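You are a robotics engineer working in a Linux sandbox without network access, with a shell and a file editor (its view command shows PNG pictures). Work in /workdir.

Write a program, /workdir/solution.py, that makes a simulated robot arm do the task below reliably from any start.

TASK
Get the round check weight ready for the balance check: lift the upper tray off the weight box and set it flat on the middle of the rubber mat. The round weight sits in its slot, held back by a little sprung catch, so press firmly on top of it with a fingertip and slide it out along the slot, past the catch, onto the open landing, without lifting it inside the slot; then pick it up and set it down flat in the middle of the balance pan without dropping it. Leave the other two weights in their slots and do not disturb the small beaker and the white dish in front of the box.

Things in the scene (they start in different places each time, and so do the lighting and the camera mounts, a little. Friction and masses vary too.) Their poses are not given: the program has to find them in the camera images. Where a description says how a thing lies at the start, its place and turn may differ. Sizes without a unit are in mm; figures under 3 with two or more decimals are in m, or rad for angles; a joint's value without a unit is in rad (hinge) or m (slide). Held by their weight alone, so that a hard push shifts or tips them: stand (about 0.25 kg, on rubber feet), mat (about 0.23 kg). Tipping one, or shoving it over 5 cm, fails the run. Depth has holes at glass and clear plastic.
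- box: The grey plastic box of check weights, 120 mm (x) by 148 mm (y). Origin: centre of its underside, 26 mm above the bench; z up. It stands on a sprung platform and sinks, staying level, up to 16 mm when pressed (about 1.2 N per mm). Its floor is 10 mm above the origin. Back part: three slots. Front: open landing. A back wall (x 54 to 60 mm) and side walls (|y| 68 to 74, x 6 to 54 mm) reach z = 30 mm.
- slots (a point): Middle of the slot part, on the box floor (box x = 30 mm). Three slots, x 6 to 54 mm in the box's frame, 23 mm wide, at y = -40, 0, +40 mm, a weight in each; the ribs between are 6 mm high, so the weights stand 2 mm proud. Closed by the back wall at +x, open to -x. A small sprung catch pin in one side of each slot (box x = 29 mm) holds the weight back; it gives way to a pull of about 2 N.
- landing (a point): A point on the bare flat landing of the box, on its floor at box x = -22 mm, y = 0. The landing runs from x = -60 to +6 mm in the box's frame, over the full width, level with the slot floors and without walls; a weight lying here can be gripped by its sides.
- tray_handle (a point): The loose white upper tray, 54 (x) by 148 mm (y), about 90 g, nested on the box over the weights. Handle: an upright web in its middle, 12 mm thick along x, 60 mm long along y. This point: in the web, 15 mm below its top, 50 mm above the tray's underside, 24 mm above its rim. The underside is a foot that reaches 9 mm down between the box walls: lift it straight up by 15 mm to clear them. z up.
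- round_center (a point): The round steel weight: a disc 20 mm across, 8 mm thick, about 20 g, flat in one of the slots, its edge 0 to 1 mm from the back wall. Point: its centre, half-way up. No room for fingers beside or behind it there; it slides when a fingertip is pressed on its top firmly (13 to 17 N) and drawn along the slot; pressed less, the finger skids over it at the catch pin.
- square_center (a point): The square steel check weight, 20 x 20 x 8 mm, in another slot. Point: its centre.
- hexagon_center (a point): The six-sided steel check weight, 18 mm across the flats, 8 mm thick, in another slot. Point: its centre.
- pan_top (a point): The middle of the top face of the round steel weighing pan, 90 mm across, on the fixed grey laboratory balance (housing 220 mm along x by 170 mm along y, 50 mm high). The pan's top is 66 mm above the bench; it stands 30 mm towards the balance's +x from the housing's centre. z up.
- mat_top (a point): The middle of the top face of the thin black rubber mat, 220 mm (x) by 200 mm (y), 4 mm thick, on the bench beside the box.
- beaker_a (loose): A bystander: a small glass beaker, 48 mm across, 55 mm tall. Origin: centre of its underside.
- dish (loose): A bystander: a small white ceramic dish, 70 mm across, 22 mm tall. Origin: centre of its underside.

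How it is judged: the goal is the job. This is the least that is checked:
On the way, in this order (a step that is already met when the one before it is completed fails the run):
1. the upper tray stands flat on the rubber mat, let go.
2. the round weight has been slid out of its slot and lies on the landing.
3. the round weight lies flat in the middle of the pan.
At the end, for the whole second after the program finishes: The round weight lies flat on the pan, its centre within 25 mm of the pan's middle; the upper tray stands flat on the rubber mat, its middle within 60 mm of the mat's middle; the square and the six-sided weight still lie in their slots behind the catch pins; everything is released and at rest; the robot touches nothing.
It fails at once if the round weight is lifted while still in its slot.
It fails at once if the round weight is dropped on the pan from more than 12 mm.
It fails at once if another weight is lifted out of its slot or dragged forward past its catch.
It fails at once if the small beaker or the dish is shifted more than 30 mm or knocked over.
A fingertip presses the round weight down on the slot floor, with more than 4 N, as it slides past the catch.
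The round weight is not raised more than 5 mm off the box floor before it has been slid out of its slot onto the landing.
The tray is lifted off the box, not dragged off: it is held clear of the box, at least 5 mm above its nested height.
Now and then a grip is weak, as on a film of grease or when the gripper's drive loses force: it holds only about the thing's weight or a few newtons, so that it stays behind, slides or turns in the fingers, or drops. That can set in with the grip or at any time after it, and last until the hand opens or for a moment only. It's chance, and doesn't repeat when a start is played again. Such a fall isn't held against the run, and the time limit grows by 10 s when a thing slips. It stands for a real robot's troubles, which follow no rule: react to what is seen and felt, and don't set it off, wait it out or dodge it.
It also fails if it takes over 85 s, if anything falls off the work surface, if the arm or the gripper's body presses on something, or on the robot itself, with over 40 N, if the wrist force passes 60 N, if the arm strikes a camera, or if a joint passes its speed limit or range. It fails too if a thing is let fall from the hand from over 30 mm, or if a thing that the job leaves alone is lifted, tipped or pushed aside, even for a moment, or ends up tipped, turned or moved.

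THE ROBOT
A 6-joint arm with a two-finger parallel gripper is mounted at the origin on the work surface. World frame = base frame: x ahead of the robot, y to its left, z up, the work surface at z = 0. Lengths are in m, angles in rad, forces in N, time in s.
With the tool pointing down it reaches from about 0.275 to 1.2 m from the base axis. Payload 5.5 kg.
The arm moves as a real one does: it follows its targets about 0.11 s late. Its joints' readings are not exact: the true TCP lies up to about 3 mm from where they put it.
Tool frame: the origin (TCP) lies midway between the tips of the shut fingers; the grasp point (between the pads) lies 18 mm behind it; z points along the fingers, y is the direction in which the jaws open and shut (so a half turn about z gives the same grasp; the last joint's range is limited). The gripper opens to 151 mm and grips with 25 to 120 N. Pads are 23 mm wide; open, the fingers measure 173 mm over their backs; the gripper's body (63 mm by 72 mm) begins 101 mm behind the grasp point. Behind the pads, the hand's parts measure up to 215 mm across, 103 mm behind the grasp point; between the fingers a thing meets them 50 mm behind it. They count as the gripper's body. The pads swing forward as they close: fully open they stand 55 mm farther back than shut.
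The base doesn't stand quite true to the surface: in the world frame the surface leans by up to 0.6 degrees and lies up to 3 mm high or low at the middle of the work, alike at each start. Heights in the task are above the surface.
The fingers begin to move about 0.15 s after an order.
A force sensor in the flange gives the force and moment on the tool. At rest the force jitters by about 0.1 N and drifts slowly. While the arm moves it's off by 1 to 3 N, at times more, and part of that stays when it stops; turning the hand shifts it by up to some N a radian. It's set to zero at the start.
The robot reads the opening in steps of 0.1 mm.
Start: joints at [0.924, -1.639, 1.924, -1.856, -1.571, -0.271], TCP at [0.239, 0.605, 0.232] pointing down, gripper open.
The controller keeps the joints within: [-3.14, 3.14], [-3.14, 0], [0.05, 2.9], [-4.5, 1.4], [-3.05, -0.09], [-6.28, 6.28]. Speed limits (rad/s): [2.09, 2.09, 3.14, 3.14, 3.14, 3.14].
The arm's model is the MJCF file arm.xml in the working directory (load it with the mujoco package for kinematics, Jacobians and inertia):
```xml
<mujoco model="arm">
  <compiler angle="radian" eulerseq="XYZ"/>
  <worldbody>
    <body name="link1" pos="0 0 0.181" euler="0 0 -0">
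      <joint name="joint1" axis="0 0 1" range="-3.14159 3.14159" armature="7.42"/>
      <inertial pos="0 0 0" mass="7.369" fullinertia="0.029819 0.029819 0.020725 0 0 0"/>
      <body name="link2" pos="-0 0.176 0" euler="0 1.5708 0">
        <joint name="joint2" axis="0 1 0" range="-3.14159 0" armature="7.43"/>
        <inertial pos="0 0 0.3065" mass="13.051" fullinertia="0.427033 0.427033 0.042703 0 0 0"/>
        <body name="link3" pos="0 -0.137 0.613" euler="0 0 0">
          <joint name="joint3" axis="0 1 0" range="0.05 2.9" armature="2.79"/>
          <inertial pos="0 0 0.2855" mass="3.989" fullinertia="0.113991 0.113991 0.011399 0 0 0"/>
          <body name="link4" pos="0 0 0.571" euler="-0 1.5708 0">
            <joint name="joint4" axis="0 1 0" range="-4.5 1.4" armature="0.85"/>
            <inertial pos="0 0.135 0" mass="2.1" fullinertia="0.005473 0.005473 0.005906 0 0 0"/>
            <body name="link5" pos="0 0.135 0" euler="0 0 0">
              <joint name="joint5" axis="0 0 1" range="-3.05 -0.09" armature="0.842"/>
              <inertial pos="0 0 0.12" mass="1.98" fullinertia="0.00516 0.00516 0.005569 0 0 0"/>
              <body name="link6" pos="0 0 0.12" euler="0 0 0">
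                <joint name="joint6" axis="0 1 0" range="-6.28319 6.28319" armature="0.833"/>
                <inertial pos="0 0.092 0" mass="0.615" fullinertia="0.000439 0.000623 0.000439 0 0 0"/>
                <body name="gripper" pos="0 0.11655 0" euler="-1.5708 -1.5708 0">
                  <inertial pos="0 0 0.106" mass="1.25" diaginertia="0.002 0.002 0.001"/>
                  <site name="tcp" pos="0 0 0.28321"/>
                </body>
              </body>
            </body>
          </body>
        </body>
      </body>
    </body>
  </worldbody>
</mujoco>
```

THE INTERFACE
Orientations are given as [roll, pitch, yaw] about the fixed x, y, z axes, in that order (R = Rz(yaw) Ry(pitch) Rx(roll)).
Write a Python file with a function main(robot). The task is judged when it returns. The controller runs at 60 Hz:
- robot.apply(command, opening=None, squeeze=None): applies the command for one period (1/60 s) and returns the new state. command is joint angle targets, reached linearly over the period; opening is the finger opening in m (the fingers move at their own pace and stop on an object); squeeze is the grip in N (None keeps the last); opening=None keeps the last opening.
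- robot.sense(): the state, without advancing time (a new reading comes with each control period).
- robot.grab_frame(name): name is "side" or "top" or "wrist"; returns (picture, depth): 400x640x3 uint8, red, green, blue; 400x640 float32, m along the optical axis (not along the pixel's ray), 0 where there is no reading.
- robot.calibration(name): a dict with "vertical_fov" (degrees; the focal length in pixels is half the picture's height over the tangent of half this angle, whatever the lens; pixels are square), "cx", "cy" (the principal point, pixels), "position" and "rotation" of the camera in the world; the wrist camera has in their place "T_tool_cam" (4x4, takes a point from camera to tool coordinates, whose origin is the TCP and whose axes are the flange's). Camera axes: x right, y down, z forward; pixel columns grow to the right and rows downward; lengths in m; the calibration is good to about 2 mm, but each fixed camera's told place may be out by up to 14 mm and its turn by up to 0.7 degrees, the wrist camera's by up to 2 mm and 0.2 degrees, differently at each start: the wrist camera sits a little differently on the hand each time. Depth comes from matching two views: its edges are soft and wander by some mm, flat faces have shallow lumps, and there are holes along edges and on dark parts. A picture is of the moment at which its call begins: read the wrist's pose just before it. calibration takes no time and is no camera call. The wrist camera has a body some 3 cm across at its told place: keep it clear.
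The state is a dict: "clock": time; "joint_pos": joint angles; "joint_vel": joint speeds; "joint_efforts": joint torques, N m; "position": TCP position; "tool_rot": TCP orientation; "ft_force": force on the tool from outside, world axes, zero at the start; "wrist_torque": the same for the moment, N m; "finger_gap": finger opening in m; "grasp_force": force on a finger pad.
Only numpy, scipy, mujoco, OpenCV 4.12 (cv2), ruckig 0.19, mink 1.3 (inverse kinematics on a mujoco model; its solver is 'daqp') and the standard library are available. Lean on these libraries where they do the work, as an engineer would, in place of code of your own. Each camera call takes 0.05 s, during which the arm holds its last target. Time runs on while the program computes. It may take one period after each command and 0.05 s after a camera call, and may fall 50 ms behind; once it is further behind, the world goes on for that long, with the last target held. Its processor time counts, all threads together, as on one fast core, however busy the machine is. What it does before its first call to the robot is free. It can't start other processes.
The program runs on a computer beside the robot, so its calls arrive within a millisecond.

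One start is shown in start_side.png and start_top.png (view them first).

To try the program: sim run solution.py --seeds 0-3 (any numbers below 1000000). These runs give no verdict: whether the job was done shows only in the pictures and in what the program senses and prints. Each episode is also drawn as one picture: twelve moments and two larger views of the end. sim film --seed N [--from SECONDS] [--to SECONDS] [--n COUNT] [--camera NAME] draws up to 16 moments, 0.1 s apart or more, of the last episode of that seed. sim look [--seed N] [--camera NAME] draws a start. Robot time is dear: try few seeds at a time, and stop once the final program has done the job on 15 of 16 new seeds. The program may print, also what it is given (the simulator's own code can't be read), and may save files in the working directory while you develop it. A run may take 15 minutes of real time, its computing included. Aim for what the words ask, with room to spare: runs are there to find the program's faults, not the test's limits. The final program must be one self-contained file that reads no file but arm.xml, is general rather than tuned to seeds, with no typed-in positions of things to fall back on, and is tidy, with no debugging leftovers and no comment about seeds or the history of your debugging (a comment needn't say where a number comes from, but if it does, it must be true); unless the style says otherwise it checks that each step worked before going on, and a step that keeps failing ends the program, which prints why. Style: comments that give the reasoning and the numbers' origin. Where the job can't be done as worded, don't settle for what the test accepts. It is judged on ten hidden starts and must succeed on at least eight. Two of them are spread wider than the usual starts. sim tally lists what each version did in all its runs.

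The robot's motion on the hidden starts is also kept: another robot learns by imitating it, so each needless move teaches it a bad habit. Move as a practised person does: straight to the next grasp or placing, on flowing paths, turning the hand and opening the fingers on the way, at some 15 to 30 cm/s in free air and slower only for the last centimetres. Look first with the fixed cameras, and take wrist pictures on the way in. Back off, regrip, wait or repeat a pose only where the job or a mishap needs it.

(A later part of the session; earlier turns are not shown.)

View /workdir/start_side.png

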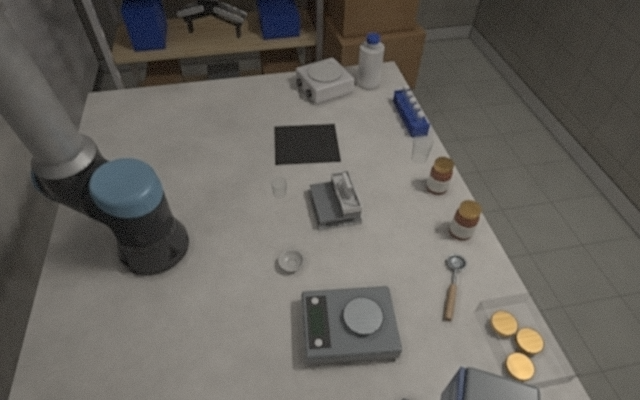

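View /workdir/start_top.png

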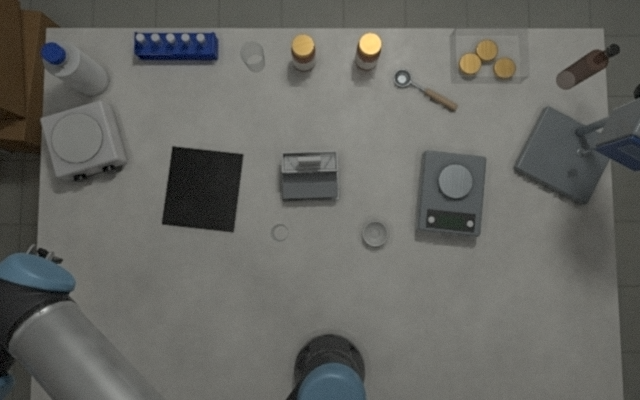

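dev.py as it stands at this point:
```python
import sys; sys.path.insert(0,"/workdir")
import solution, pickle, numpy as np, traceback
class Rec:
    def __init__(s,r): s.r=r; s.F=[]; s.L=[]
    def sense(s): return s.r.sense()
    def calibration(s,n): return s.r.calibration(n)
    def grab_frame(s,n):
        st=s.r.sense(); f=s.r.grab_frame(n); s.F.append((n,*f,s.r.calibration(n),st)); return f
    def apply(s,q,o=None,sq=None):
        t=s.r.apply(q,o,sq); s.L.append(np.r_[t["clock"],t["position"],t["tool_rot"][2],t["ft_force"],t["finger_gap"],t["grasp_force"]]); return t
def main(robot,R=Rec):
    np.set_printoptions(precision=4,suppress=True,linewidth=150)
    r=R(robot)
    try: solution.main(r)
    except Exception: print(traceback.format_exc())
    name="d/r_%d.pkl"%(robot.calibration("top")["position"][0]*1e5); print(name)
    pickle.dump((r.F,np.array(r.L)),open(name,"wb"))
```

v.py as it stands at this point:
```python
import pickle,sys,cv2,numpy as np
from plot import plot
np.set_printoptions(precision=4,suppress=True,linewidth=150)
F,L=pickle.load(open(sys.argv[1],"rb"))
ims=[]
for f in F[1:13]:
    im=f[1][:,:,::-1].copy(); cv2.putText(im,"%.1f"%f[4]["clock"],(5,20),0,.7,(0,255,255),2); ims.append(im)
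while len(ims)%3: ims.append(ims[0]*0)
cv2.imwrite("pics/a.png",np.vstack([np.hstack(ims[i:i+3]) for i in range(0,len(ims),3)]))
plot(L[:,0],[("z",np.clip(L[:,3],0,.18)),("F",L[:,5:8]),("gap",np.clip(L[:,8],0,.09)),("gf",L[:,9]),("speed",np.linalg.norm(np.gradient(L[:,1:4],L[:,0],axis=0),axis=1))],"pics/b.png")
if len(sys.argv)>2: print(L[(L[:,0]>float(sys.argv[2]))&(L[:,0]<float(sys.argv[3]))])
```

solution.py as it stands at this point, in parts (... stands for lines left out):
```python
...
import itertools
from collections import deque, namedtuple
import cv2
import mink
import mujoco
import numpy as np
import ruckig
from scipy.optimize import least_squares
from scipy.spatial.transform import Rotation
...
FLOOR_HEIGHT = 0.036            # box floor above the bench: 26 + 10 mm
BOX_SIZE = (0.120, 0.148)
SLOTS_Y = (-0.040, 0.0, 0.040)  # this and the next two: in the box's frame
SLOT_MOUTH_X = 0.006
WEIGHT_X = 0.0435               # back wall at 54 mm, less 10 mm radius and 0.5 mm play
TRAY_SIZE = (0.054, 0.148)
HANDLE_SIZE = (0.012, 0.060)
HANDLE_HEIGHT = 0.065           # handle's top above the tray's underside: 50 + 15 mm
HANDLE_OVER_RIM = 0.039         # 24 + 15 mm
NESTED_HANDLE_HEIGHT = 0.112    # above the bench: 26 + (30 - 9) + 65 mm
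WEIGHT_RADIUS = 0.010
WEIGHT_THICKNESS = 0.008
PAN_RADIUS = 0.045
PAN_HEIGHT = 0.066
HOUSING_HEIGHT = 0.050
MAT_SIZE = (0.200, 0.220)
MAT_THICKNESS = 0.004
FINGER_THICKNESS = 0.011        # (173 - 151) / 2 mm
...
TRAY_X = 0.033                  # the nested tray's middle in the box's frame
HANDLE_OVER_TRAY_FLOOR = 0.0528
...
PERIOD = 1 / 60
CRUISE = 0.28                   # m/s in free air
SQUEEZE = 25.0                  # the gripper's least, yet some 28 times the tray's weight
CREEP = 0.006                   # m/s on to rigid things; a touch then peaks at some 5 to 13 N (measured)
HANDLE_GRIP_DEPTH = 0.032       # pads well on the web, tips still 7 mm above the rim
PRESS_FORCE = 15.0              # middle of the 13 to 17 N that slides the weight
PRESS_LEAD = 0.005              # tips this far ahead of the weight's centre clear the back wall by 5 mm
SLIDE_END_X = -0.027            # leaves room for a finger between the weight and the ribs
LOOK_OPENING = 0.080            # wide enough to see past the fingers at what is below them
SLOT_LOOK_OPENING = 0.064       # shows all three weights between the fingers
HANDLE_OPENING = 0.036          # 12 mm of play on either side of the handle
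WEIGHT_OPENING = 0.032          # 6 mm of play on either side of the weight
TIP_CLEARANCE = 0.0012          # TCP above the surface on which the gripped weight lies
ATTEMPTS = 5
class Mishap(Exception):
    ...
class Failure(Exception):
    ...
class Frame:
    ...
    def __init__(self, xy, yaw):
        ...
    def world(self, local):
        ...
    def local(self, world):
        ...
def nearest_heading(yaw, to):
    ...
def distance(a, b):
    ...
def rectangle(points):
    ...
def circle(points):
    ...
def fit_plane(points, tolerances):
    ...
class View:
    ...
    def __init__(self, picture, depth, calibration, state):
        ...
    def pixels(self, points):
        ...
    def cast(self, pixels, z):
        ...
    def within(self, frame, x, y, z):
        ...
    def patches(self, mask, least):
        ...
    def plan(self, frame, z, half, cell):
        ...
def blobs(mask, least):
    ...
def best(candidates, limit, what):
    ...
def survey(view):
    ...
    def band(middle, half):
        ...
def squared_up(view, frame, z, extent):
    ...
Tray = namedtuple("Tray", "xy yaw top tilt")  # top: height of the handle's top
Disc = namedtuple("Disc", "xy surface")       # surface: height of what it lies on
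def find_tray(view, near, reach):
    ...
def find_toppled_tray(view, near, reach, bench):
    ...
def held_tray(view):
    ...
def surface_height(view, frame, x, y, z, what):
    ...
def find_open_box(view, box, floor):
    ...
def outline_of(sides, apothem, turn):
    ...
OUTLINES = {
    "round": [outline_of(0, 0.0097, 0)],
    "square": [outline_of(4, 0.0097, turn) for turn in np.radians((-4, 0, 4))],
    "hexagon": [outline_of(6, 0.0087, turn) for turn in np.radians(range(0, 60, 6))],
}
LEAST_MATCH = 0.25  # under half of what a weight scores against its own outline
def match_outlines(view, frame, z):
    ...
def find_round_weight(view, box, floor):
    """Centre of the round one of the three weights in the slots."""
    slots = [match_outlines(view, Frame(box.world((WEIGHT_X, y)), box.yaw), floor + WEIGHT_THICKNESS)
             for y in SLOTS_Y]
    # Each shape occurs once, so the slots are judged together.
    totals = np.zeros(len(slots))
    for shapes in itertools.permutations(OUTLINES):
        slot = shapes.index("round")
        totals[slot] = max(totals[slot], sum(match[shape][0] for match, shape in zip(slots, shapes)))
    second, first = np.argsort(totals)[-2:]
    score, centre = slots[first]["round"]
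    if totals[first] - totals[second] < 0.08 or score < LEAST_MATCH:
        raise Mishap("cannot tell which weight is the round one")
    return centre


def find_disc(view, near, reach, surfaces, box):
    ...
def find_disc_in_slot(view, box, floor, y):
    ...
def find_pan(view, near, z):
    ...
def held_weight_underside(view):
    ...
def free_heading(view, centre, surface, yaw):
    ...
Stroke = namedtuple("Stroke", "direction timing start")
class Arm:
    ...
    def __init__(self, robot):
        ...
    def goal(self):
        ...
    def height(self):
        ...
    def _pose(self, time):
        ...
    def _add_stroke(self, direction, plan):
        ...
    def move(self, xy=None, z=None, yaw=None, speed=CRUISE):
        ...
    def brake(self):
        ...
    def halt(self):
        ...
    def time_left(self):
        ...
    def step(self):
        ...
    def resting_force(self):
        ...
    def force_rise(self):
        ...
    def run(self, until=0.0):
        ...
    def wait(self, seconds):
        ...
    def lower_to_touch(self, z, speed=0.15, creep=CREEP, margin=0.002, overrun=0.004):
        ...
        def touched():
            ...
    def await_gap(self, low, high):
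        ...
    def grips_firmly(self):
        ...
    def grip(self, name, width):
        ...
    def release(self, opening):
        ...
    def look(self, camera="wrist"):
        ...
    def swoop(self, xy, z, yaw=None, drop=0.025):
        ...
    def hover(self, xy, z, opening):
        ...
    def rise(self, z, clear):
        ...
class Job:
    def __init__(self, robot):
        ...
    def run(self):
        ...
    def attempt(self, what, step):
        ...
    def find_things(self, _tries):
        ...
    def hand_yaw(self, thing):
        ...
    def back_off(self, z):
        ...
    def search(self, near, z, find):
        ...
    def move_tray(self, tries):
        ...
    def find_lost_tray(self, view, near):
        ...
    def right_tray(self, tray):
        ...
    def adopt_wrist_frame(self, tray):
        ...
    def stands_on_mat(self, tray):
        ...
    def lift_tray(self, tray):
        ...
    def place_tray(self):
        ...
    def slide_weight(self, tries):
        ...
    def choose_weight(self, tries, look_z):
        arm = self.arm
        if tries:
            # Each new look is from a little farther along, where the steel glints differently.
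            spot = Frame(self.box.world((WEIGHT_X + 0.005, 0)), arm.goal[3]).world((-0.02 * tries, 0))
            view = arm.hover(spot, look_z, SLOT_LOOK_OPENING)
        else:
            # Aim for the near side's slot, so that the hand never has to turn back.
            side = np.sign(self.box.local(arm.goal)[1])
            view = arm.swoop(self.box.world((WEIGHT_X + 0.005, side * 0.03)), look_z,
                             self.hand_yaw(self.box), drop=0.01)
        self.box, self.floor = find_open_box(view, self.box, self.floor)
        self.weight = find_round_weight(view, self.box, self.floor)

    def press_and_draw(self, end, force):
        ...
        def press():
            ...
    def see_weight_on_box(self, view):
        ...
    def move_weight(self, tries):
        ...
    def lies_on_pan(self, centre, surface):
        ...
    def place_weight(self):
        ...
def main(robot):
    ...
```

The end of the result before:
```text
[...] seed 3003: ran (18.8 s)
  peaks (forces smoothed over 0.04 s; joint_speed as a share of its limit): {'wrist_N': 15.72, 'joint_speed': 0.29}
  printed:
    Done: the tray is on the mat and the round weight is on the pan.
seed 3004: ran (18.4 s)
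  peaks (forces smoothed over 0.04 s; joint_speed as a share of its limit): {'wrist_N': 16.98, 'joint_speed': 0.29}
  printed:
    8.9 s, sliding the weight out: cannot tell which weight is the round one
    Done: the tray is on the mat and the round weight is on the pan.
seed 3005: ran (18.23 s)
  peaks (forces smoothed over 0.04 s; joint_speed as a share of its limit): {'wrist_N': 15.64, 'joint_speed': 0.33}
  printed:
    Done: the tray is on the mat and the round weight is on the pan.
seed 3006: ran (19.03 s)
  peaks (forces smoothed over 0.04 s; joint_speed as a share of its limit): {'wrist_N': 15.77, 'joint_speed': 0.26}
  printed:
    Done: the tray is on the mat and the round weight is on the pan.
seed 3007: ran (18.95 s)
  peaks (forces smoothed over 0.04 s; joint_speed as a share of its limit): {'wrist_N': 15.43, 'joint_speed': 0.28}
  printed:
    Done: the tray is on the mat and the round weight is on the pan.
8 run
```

```bash
cd /workdir; cat > dev3.py <<'E'
import sys; sys.path.insert(0,"/workdir")
import dev, solution as S
def stop(*a): raise S.Failure("enough")
S.Job.press_and_draw=stop
main=dev.main
E
sim run dev3.py --seeds 3001,3004 | grep -v drawn
cat > t8.py <<'E'
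from solution import *
import pickle,glob,os
np.set_printoptions(precision=2,suppress=True,linewidth=170)
O=[];D=[]
for fn in sorted(glob.glob("d/r_*.pkl"),key=os.path.getmtime)[::-1]+glob.glob("old/*.pkl"):
    F,L=pickle.load(open(fn,"rb")); V=[View(*f[1:]) for f in F]
    b,m,p=survey(V[0]); tr=find_tray(V[1],b.world((.033,0)),.06); yaw=nearest_heading(tr.yaw,b.yaw); box=Frame(Frame(tr.xy,yaw).world((-.033,0)),yaw)
    for f,v in zip(F,V):
        if .06<f[4]["finger_gap"]<.066 and distance(v.tcp,box.xy)<.14 and len([d for d in D if d[0]==fn])<(2 if len(D)<4 else 1):
            b2,fl=find_open_box(v,box,tr.top-.076); D.append((fn,v,b2,fl))
            M=np.array([[x[0] for x in match_outlines(v,Frame(b2.world((.0435,y)),b2.yaw),fl+.008).values()] for y in SLOTS_Y])
            T=np.zeros(3)
            for q in itertools.permutations(range(3)): T[q[0]]=max(T[q[0]],sum(M[k,q.index(k)] for k in range(3)))
            i=np.searchsorted(L[:,0],f[4]["clock"]-1e-3); print(fn,"v %.2f"%(np.linalg.norm(L[i,1:4]-L[i-1,1:4])*60),b2.local(v.tcp)*1e3,M.ravel(),"margin %.2f"%np.diff(np.sort(T))[-1])
            O.append(np.clip(v.plan(Frame(b2.world((.0435,0)),b2.yaw),fl+.008,.056,.00016)[:,230:470]*1.6,0,255).astype(np.uint8))
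cv2.imwrite("pics/a.png",np.hstack(O[:8])); pickle.dump(D,open("D.pkl","wb"))
E
python t8.py
```

View /workdir/pics/a.png

```text
seed 3001: ran (12.7 s)
  peaks (forces smoothed over 0.04 s; joint_speed as a share of its limit): {'wrist_N': 9.48, 'joint_speed': 0.24}
  printed:
    9.3 s, sliding the weight out: cannot tell which weight is the round one
    Stopped: enough.
    d/r_37854.pkl
seed 3004: ran (12.27 s)
  peaks (forces smoothed over 0.04 s; joint_speed as a share of its limit): {'wrist_N': 13.04, 'joint_speed': 0.28}
  printed:
    8.9 s, sliding the weight out: cannot tell which weight is the round one
    Stopped: enough.
    d/r_37420.pkl
2 run
d/r_37854.pkl v 0.20 [ 39.65 -51.34] [0.24 0.5  0.3  0.38 0.36 0.34 0.4  0.4  0.4 ] margin 0.04
d/r_37854.pkl v 0.03 [ 48.49 -21.29] [0.34 0.69 0.31 0.62 0.49 0.45 0.48 0.49 0.66] margin 0.35
d/r_37420.pkl v 0.21 [ 38.94 -53.38] [0.41 0.34 0.4  0.3  0.44 0.26 0.43 0.29 0.35] margin 0.07
d/r_37420.pkl v 0.03 [ 48.44 -21.34] [0.51 0.46 0.71 0.38 0.73 0.33 0.69 0.48 0.53] margin 0.36
d/r_36038.pkl v 0.11 [ 48.65 -37.83] [0.37 0.68 0.32 0.62 0.43 0.45 0.47 0.47 0.63] margin 0.34
d/r_36778.pkl v 0.12 [47.84 38.6 ] [0.68 0.47 0.58 0.51 0.5  0.71 0.48 0.76 0.39] margin 0.31
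d/r_34720.pkl v 0.12 [ 49.98 -38.26] [0.37 0.72 0.37 0.57 0.5  0.44 0.46 0.47 0.64] margin 0.31
d/r_36657.pkl v 0.11 [ 47.77 -38.39] [0.58 0.41 0.38 0.4  0.42 0.55 0.35 0.63 0.29] margin 0.34
d/r_38624.pkl v 0.11 [ 46.73 -38.11] [0.63 0.5  0.42 0.43 0.47 0.61 0.36 0.68 0.34] margin 0.39
d/r_36144.pkl v 0.12 [43.55 37.57] [0.42 0.42 0.66 0.4  0.73 0.34 0.59 0.46 0.5 ] margin 0.33
d/r_36399.pkl v 0.11 [43.61 35.68] [0.44 0.48 0.66 0.44 0.73 0.38 0.73 0.52 0.57] margin 0.38
d/r_35831.pkl v 0.22 [ 54.27 -54.58] [0.36 0.61 0.33 0.49 0.44 0.6  0.59 0.44 0.43] margin 0.26
d/r_35349.pkl v 0.21 [ 36.37 -51.14] [0.41 0.75 0.35 0.72 0.51 0.57 0.5  0.51 0.72] margin 0.37
d/r_37179.pkl v 0.21 [ 46.88 -53.91] [0.4  0.71 0.39 0.64 0.47 0.55 0.47 0.5  0.7 ] margin 0.31
old/r_38624.pkl v 0.11 [ 46.73 -38.11] [0.63 0.5  0.42 0.43 0.47 0.61 0.36 0.68 0.34] margin 0.39
old/r_35831.pkl v 0.22 [ 54.27 -54.58] [0.36 0.61 0.33 0.49 0.44 0.6  0.59 0.44 0.43] margin 0.26
old/r_36144.pkl v 0.12 [43.55 37.57] [0.42 0.42 0.66 0.4  0.73 0.34 0.59 0.46 0.5 ] margin 0.33
old/r_37179.pkl v 0.21 [ 46.88 -53.91] [0.4  0.71 0.39 0.64 0.47 0.55 0.47 0.5  0.7 ] margin 0.31
old/r_36399.pkl v 0.11 [43.61 35.68] [0.44 0.48 0.66 0.44 0.73 0.38 0.73 0.52 0.57] margin 0.38
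old/r_35349.pkl v 0.21 [ 36.37 -51.14] [0.41 0.75 0.35 0.72 0.51 0.57 0.5  0.51 0.72] margin 0.37
```

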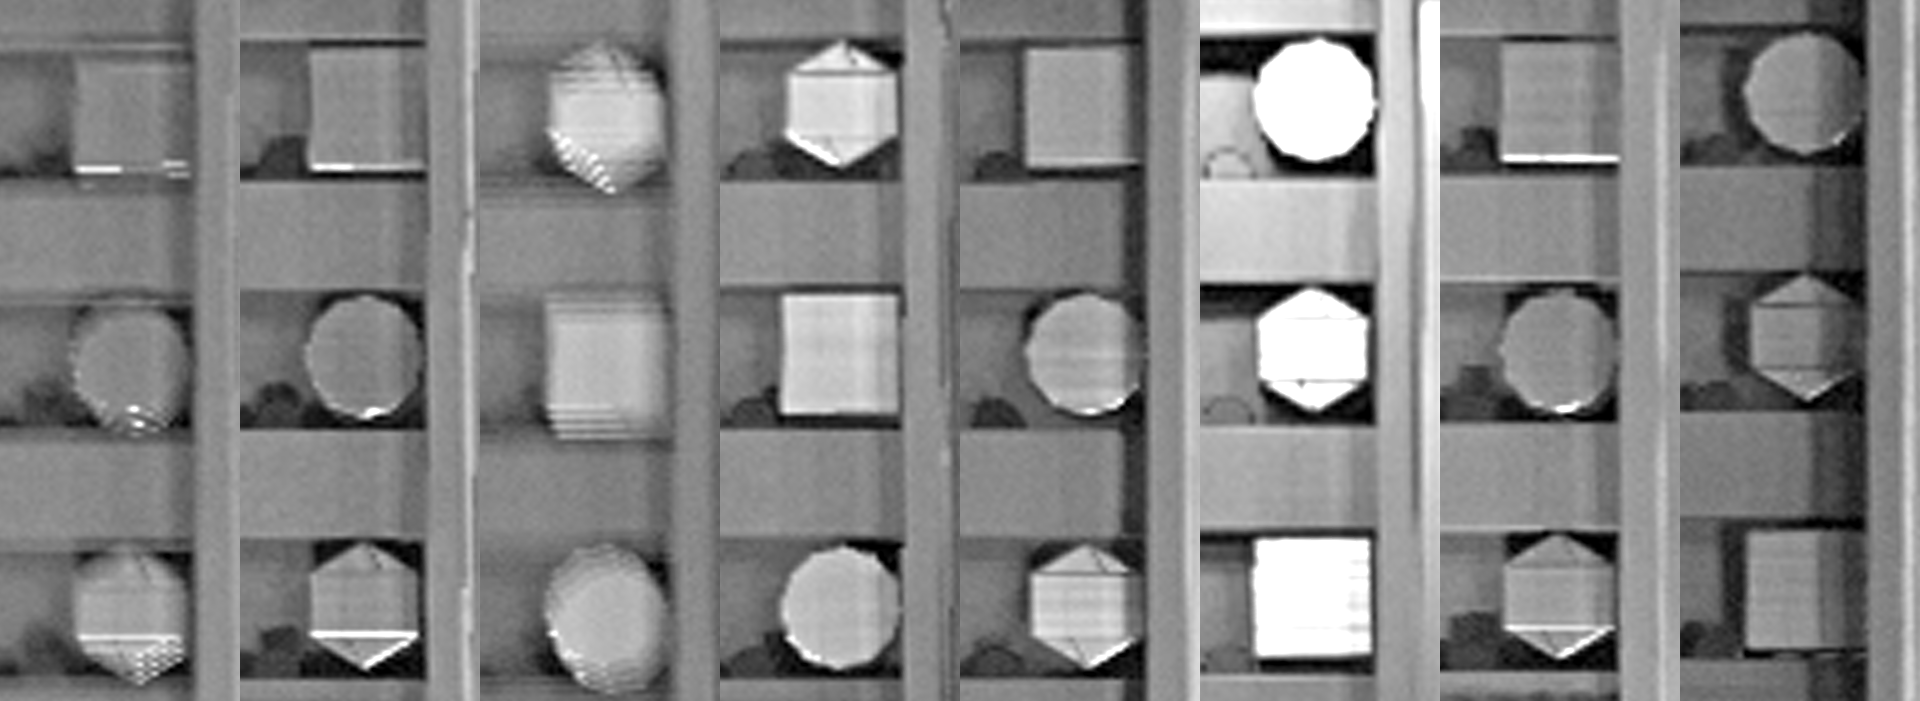

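```bash
cd /workdir; python - <<'E'
s=open("solution.py").read()
def R(a,b):
    global s
    assert s.count(a)==1,(s.count(a),a)
    s=s.replace(a,b)
a=s.index("            view = arm.swoop(self.box.world((WEIGHT_X + 0.005, side"); b=s.index("        self.box, self.floor = find_open_box")
s=s[:a]+'''            arm.move(self.box.world((WEIGHT_X + 0.005, side * 0.03)), look_z + 0.015, self.hand_yaw(self.box))
            # In dim light, sideways travel blurs the outlines by several mm. So the picture is
            # taken as that ends and the descent, which hardly blurs them, has taken over.
            arm.run(until=0.3)
            arm.move(z=look_z - 0.015)
            arm.wait(0.25)
            view = arm.look()
'''+s[b:]
R('''    if totals[first] - totals[second] < 0.08 or score < LEAST_MATCH:''','''    # Sharp pictures give a lead of 0.3 to 0.4 (measured); a wrong choice could not be undone.
    if totals[first] - totals[second] < 0.15 or score < LEAST_MATCH:''')
open("solution.py","w").write(s)
E
sim run dev3.py --seeds 3001,3004,5 | grep -v "drawn\|peaks"; python t8.py | head -3; python v.py d/r_36144.pkl
```

View /workdir/pics/b.png

```text
seed 3001: ran (12.4 s)
  printed:
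    Stopped: enough.
    d/r_37854.pkl
seed 3004: ran (15.6 s)
  printed:
    5.3 s, moving the tray: the tray is slipping in the fingers
    Stopped: enough.
    d/r_37420.pkl
seed 5: ran (11.63 s)
  printed:
    Stopped: enough.
    d/r_36144.pkl
3 run
d/r_37420.pkl v 0.09 [ 46.89 -34.62] [0.55 0.43 0.62 0.36 0.7  0.35 0.67 0.46 0.49] margin 0.25
d/r_36144.pkl v 0.09 [46.45 33.78] [0.51 0.49 0.72 0.4  0.74 0.34 0.6  0.46 0.47] margin 0.34
d/r_37854.pkl v 0.09 [ 47.21 -33.78] [0.34 0.66 0.25 0.57 0.47 0.43 0.48 0.45 0.61] margin 0.26
```

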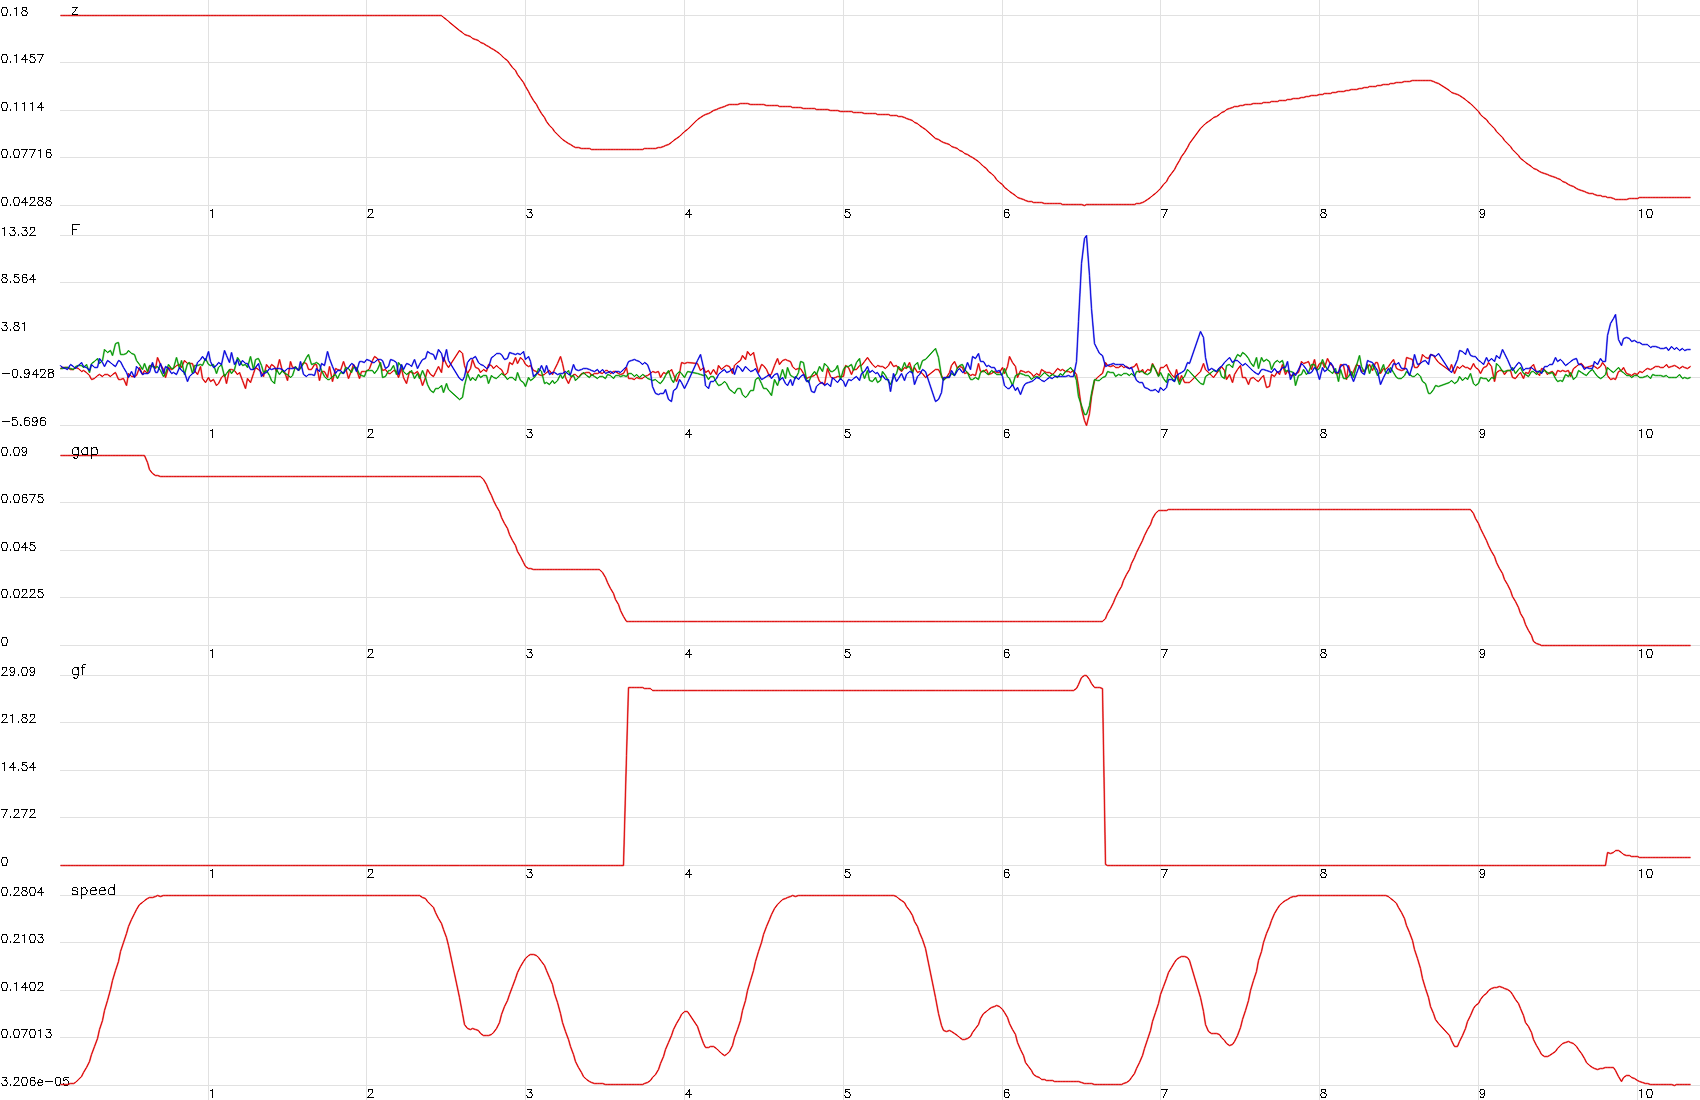

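```bash
cd /workdir; sed -i 's/a lead of 0.3 to 0.4/a lead of 0.25 to 0.4/' solution.py; sim run solution.py --seeds 4000-4007 | grep -v "drawn\|printed"; sim run solution.py --seeds 4008-4015 | grep -v "drawn\|printed"
python - <<'E'
import cv2,glob,numpy as np
I=[cv2.imread(glob.glob(f"pics/film_*_{s}.png")[0]) for s in range(4000,4016)]
T=[np.hstack([cv2.resize(i[790:1010,170:380],(300,314)),cv2.resize(i[700:1014,640:1160],(520,314))]) for i in I]
for k in (0,1): cv2.imwrite(f"pics/end{k}.png",np.vstack([np.hstack(T[8*k+j:8*k+j+2]) for j in range(0,8,2)]))
E
```

View /workdir/pics/end0.png

View /workdir/pics/end1.png

```text
seed 4000: ran (20.33 s)
  peaks (forces smoothed over 0.04 s; joint_speed as a share of its limit): {'wrist_N': 15.6, 'joint_speed': 0.25}
    13.7 s, moving the weight: the weight slipped out of the fingers
    Done: the tray is on the mat and the round weight is on the pan.
seed 4001: ran (18.42 s)
  peaks (forces smoothed over 0.04 s; joint_speed as a share of its limit): {'wrist_N': 16.22, 'joint_speed': 0.28}
    Done: the tray is on the mat and the round weight is on the pan.
seed 4002: ran (19.32 s)
  peaks (forces smoothed over 0.04 s; joint_speed as a share of its limit): {'wrist_N': 15.38, 'joint_speed': 0.28}
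    Done: the tray is on the mat and the round weight is on the pan.
seed 4003: ran (19.48 s)
  peaks (forces smoothed over 0.04 s; joint_speed as a share of its limit): {'wrist_N': 15.89, 'joint_speed': 0.28}
    Done: the tray is on the mat and the round weight is on the pan.
seed 4004: ran (18.52 s)
  peaks (forces smoothed over 0.04 s; joint_speed as a share of its limit): {'wrist_N': 15.56, 'joint_speed': 0.31}
    Done: the tray is on the mat and the round weight is on the pan.
seed 4005: ran (19.28 s)
  peaks (forces smoothed over 0.04 s; joint_speed as a share of its limit): {'wrist_N': 15.42, 'joint_speed': 0.26}
    Done: the tray is on the mat and the round weight is on the pan.
seed 4006: ran (18.42 s)
  peaks (forces smoothed over 0.04 s; joint_speed as a share of its limit): {'wrist_N': 15.93, 'joint_speed': 0.29}
    Done: the tray is on the mat and the round weight is on the pan.
seed 4007: ran (18.37 s)
  peaks (forces smoothed over 0.04 s; joint_speed as a share of its limit): {'wrist_N': 15.51, 'joint_speed': 0.24}
    Done: the tray is on the mat and the round weight is on the pan.
8 run
seed 4008: ran (18.35 s)
  peaks (forces smoothed over 0.04 s; joint_speed as a share of its limit): {'wrist_N': 15.56, 'joint_speed': 0.3}
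    Done: the tray is on the mat and the round weight is on the pan.
seed 4009: ran (18.5 s)
  peaks (forces smoothed over 0.04 s; joint_speed as a share of its limit): {'wrist_N': 16.25, 'joint_speed': 0.24}
    Done: the tray is on the mat and the round weight is on the pan.
seed 4010: ran (19.23 s)
  peaks (forces smoothed over 0.04 s; joint_speed as a share of its limit): {'wrist_N': 15.55, 'joint_speed': 0.29}
    Done: the tray is on the mat and the round weight is on the pan.
seed 4011: ran (18.6 s)
  peaks (forces smoothed over 0.04 s; joint_speed as a share of its limit): {'wrist_N': 15.64, 'joint_speed': 0.31}
    Done: the tray is on the mat and the round weight is on the pan.
seed 4012: ran (18.85 s)
  peaks (forces smoothed over 0.04 s; joint_speed as a share of its limit): {'wrist_N': 16.37, 'joint_speed': 0.24}
    Done: the tray is on the mat and the round weight is on the pan.
seed 4013: ran (18.52 s)
  peaks (forces smoothed over 0.04 s; joint_speed as a share of its limit): {'wrist_N': 16.17, 'joint_speed': 0.26}
    Done: the tray is on the mat and the round weight is on the pan.
seed 4014: ran (18.33 s)
  peaks (forces smoothed over 0.04 s; joint_speed as a share of its limit): {'wrist_N': 15.33, 'joint_speed': 0.26}
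    Done: the tray is on the mat and the round weight is on the pan.
seed 4015: ran (18.6 s)
  peaks (forces smoothed over 0.04 s; joint_speed as a share of its limit): {'wrist_N': 15.38, 'joint_speed': 0.27}
    Done: the tray is on the mat and the round weight is on the pan.
8 run
```

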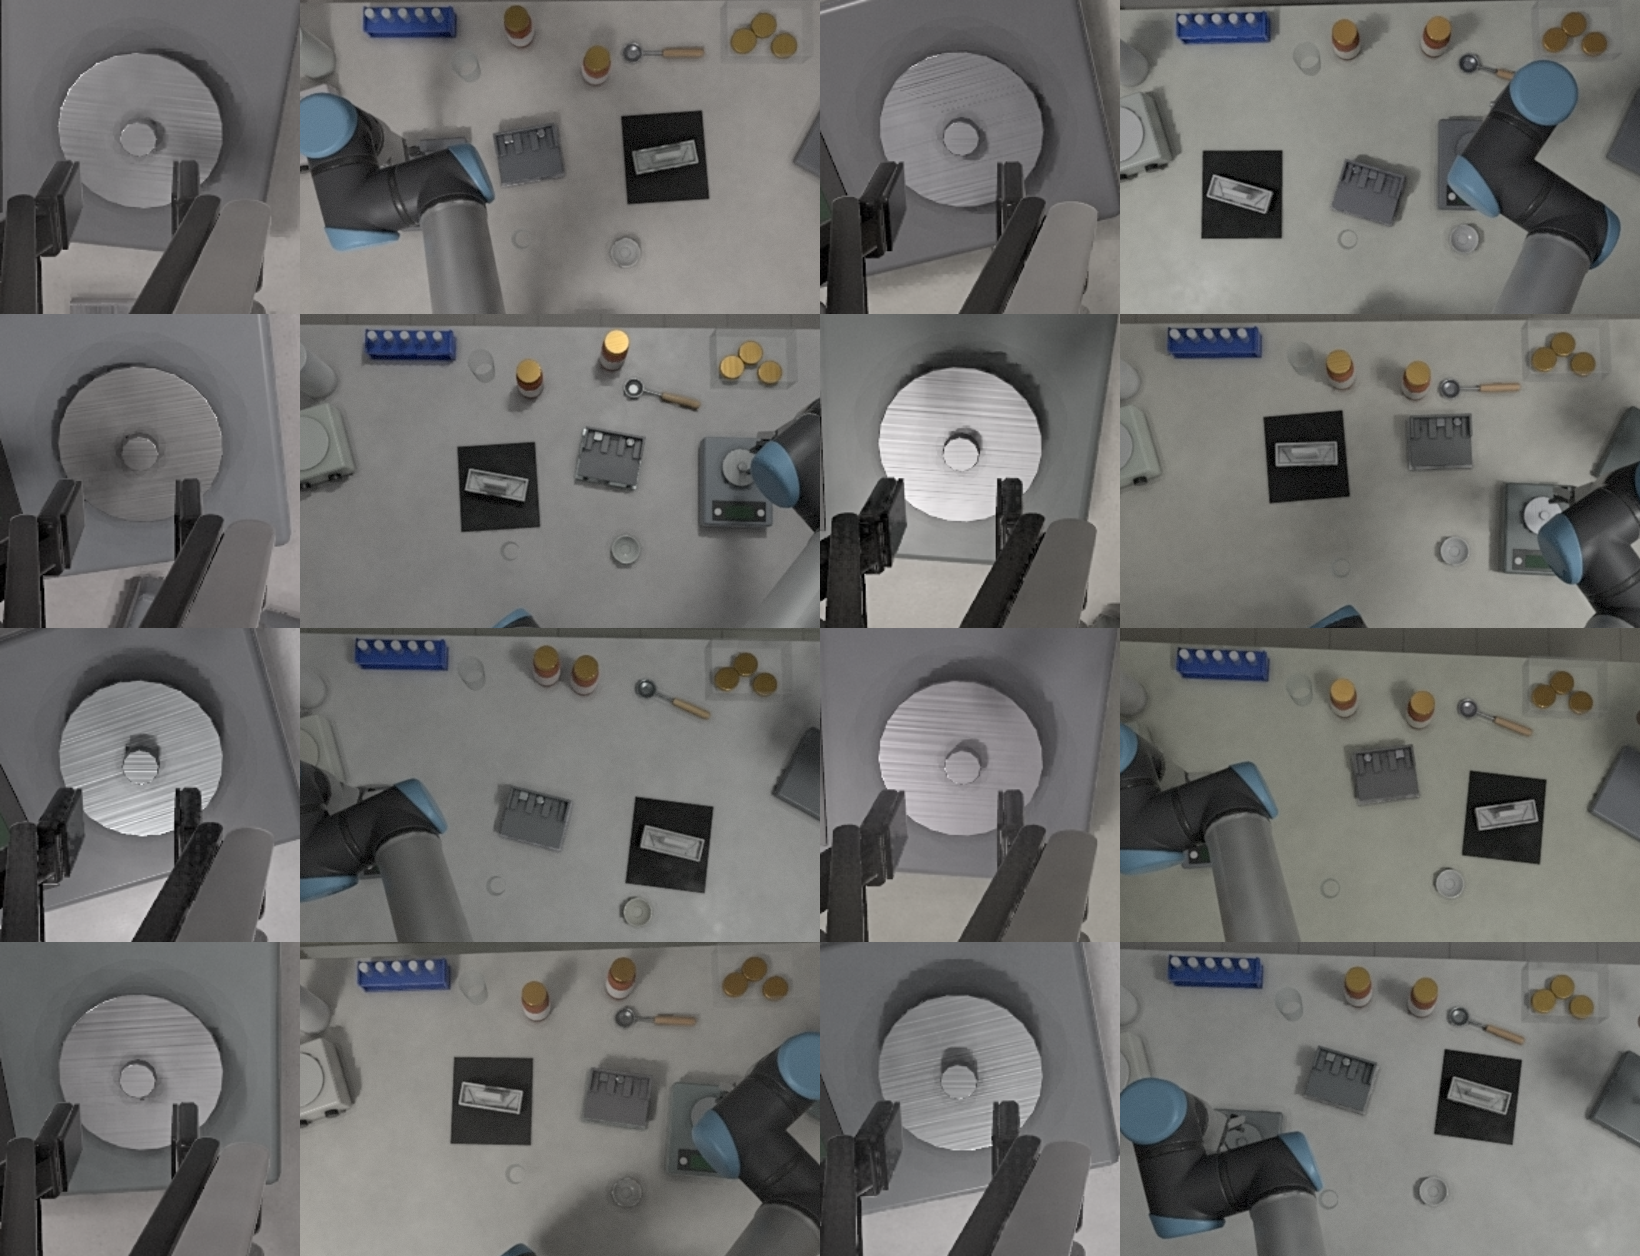

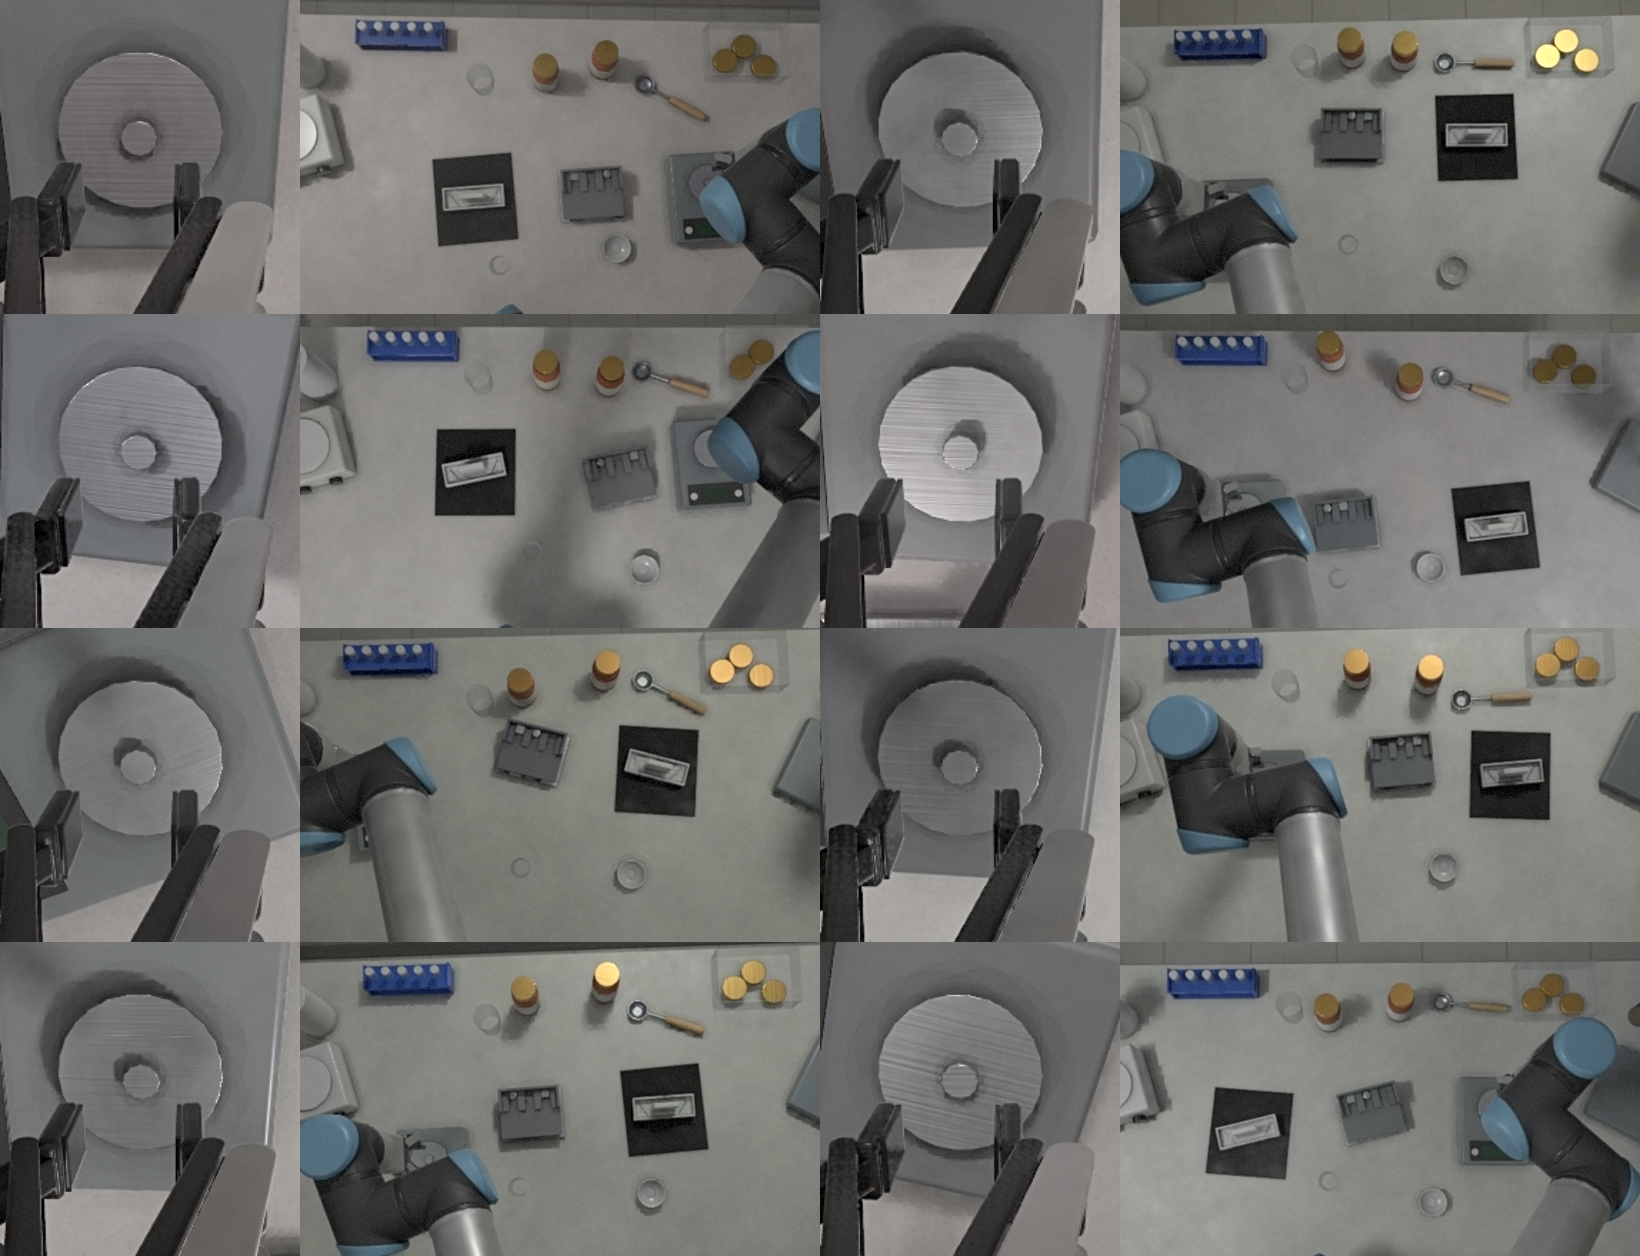

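```bash
cd /workdir; sim tally; rm -rf d old D.pkl __pycache__ plan.txt; find . -maxdepth 1 -name "*.py" ! -name solution.py -delete; ls; grep -n "print(\|open(" solution.py; wc -l solution.py
```

```text
versions 1-2: 10 runs
version 3, dev.py: 9 runs, on seeds 0-5,1000,1007; peak wrist force 18 N, highest fall 2 mm, largest shift of a thing to be left alone 0 mm
version 4, fault.py: 7 runs, on seeds 0-3; peak wrist force 45 N, highest fall 58 mm, largest shift of a thing to be left alone 0 mm
version 5, cap.py: 40 runs, on seeds 100-139; peak wrist force 0 N, highest fall 0 mm, largest shift of a thing to be left alone 0 mm
version 6, fault2.py: 2 runs, on seeds 0,5; peak wrist force 11 N, highest fall 57 mm, largest shift of a thing to be left alone 0 mm
version 7, fault2.py: 1 runs, on seeds 5; peak wrist force 12 N, highest fall 0 mm, largest shift of a thing to be left alone 0 mm
version 8, fault3.py: 1 runs, on seeds 3; peak wrist force 17 N, highest fall 4 mm, largest shift of a thing to be left alone 0 mm
version 9, solution.py: 8 runs, on seeds 1000-1007; peak wrist force 16 N, highest fall 3 mm, largest shift of a thing to be left alone 0 mm
version 10, solution.py: 8 runs, on seeds 2000-2007; peak wrist force 16 N, highest fall 0 mm, largest shift of a thing to be left alone 0 mm
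version 11, dev2.py: 2 runs, on seeds 2002,2005; peak wrist force 16 N, highest fall 0 mm, largest shift of a thing to be left alone 0 mm
version 12, solution.py: 8 runs, on seeds 3000-3007; peak wrist force 18 N, highest fall 0 mm, largest shift of a thing to be left alone 0 mm
version 13, dev3.py: 5 runs, on seeds 5,3001,3004; peak wrist force 13 N, highest fall 0 mm, largest shift of a thing to be left alone 0 mm
version 14, solution.py as it stands: 16 runs, on seeds 4000-4015; peak wrist force 16 N, highest fall 2 mm, largest shift of a thing to be left alone 0 mm
arm.xml
pics
solution.py
start_side.png
start_top.png
699:                print(f"{self.arm.state['clock']:.1f} s, {what}: {mishap}")
998:        print(f"Stopped: {failure}.")
1003:        print("Done: the tray is on the mat and the round weight is on the pan.")
1003 solution.py
```

```bash
cd /workdir; grep -n "^\s*def \|^class " solution.py | awk -F'[ (]+' '{print $0}' | cut -c1-70; for n in $(grep -o "^[A-Z_]\+ =" solution.py | cut -d' ' -f1); do c=$(grep -cw $n solution.py); [ $c -lt 2 ] && echo unused $n; done; true
```

```text
64:class Mishap(Exception):
68:class Failure(Exception):
74:class Frame:
77:    def __init__(self, xy, yaw):
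81:    def world(self, local):
84:    def local(self, world):
88:def nearest_heading(yaw, to):
93:def distance(a, b):
97:def rectangle(points):
104:def circle(points):
112:def fit_plane(points, tolerances):
126:class View:
129:    def __init__(self, picture, depth, calibration, state):
156:    def pixels(self, points):
160:    def cast(self, pixels, z):
165:    def within(self, frame, x, y, z):
172:    def patches(self, mask, least):
176:    def plan(self, frame, z, half, cell):
186:def blobs(mask, least):
196:def best(candidates, limit, what):
204:def survey(view):
210:    def band(middle, half):
246:def squared_up(view, frame, z, extent):
272:def find_tray(view, near, reach):
291:def find_toppled_tray(view, near, reach, bench):
312:def held_tray(view):
325:def surface_height(view, frame, x, y, z, what):
333:def find_open_box(view, box, floor):
340:def outline_of(sides, apothem, turn):
360:def match_outlines(view, frame, z):
383:def find_round_weight(view, box, floor):
400:def find_disc(view, near, reach, surfaces, box):
426:def find_disc_in_slot(view, box, floor, y):
439:def find_pan(view, near, z):
450:def held_weight_underside(view):
460:def free_heading(view, centre, surface, yaw):
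479:class Arm:
487:    def __init__(self, robot):
504:    def goal(self):
509:    def height(self):
512:    def _pose(self, time):
517:    def _add_stroke(self, direction, plan):
523:    def move(self, xy=None, z=None, yaw=None, speed=CRUISE):
535:    def brake(self):
548:    def halt(self):
553:    def time_left(self):
556:    def step(self):
574:    def resting_force(self):
579:    def force_rise(self):
582:    def run(self, until=0.0):
591:    def wait(self, seconds):
595:    def lower_to_touch(self, z, speed=0.15, creep=CREEP, margin=0.
600:        def touched():
615:    def await_gap(self, low, high):
623:    def grips_firmly(self):
626:    def grip(self, name, width):
639:    def release(self, opening):
645:    def look(self, camera="wrist"):
649:    def swoop(self, xy, z, yaw=None, drop=0.025):
658:    def hover(self, xy, z, opening):
666:    def rise(self, z, clear):
675:class Job:
676:    def __init__(self, robot):
687:    def run(self):
694:    def attempt(self, what, step):
702:    def find_things(self, _tries):
705:    def hand_yaw(self, thing):
709:    def back_off(self, z):
720:    def search(self, near, z, find):
742:    def move_tray(self, tries):
774:    def find_lost_tray(self, view, near):
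780:    def right_tray(self, tray):
796:    def adopt_wrist_frame(self, tray):
807:    def stands_on_mat(self, tray):
812:    def lift_tray(self, tray):
830:    def place_tray(self):
853:    def slide_weight(self, tries):
887:    def choose_weight(self, tries, look_z):
906:    def press_and_draw(self, end, force):
913:        def press():
932:    def see_weight_on_box(self, view):
943:    def move_weight(self, tries):
968:    def lies_on_pan(self, centre, surface):
971:    def place_weight(self):
993:def main(robot):
```

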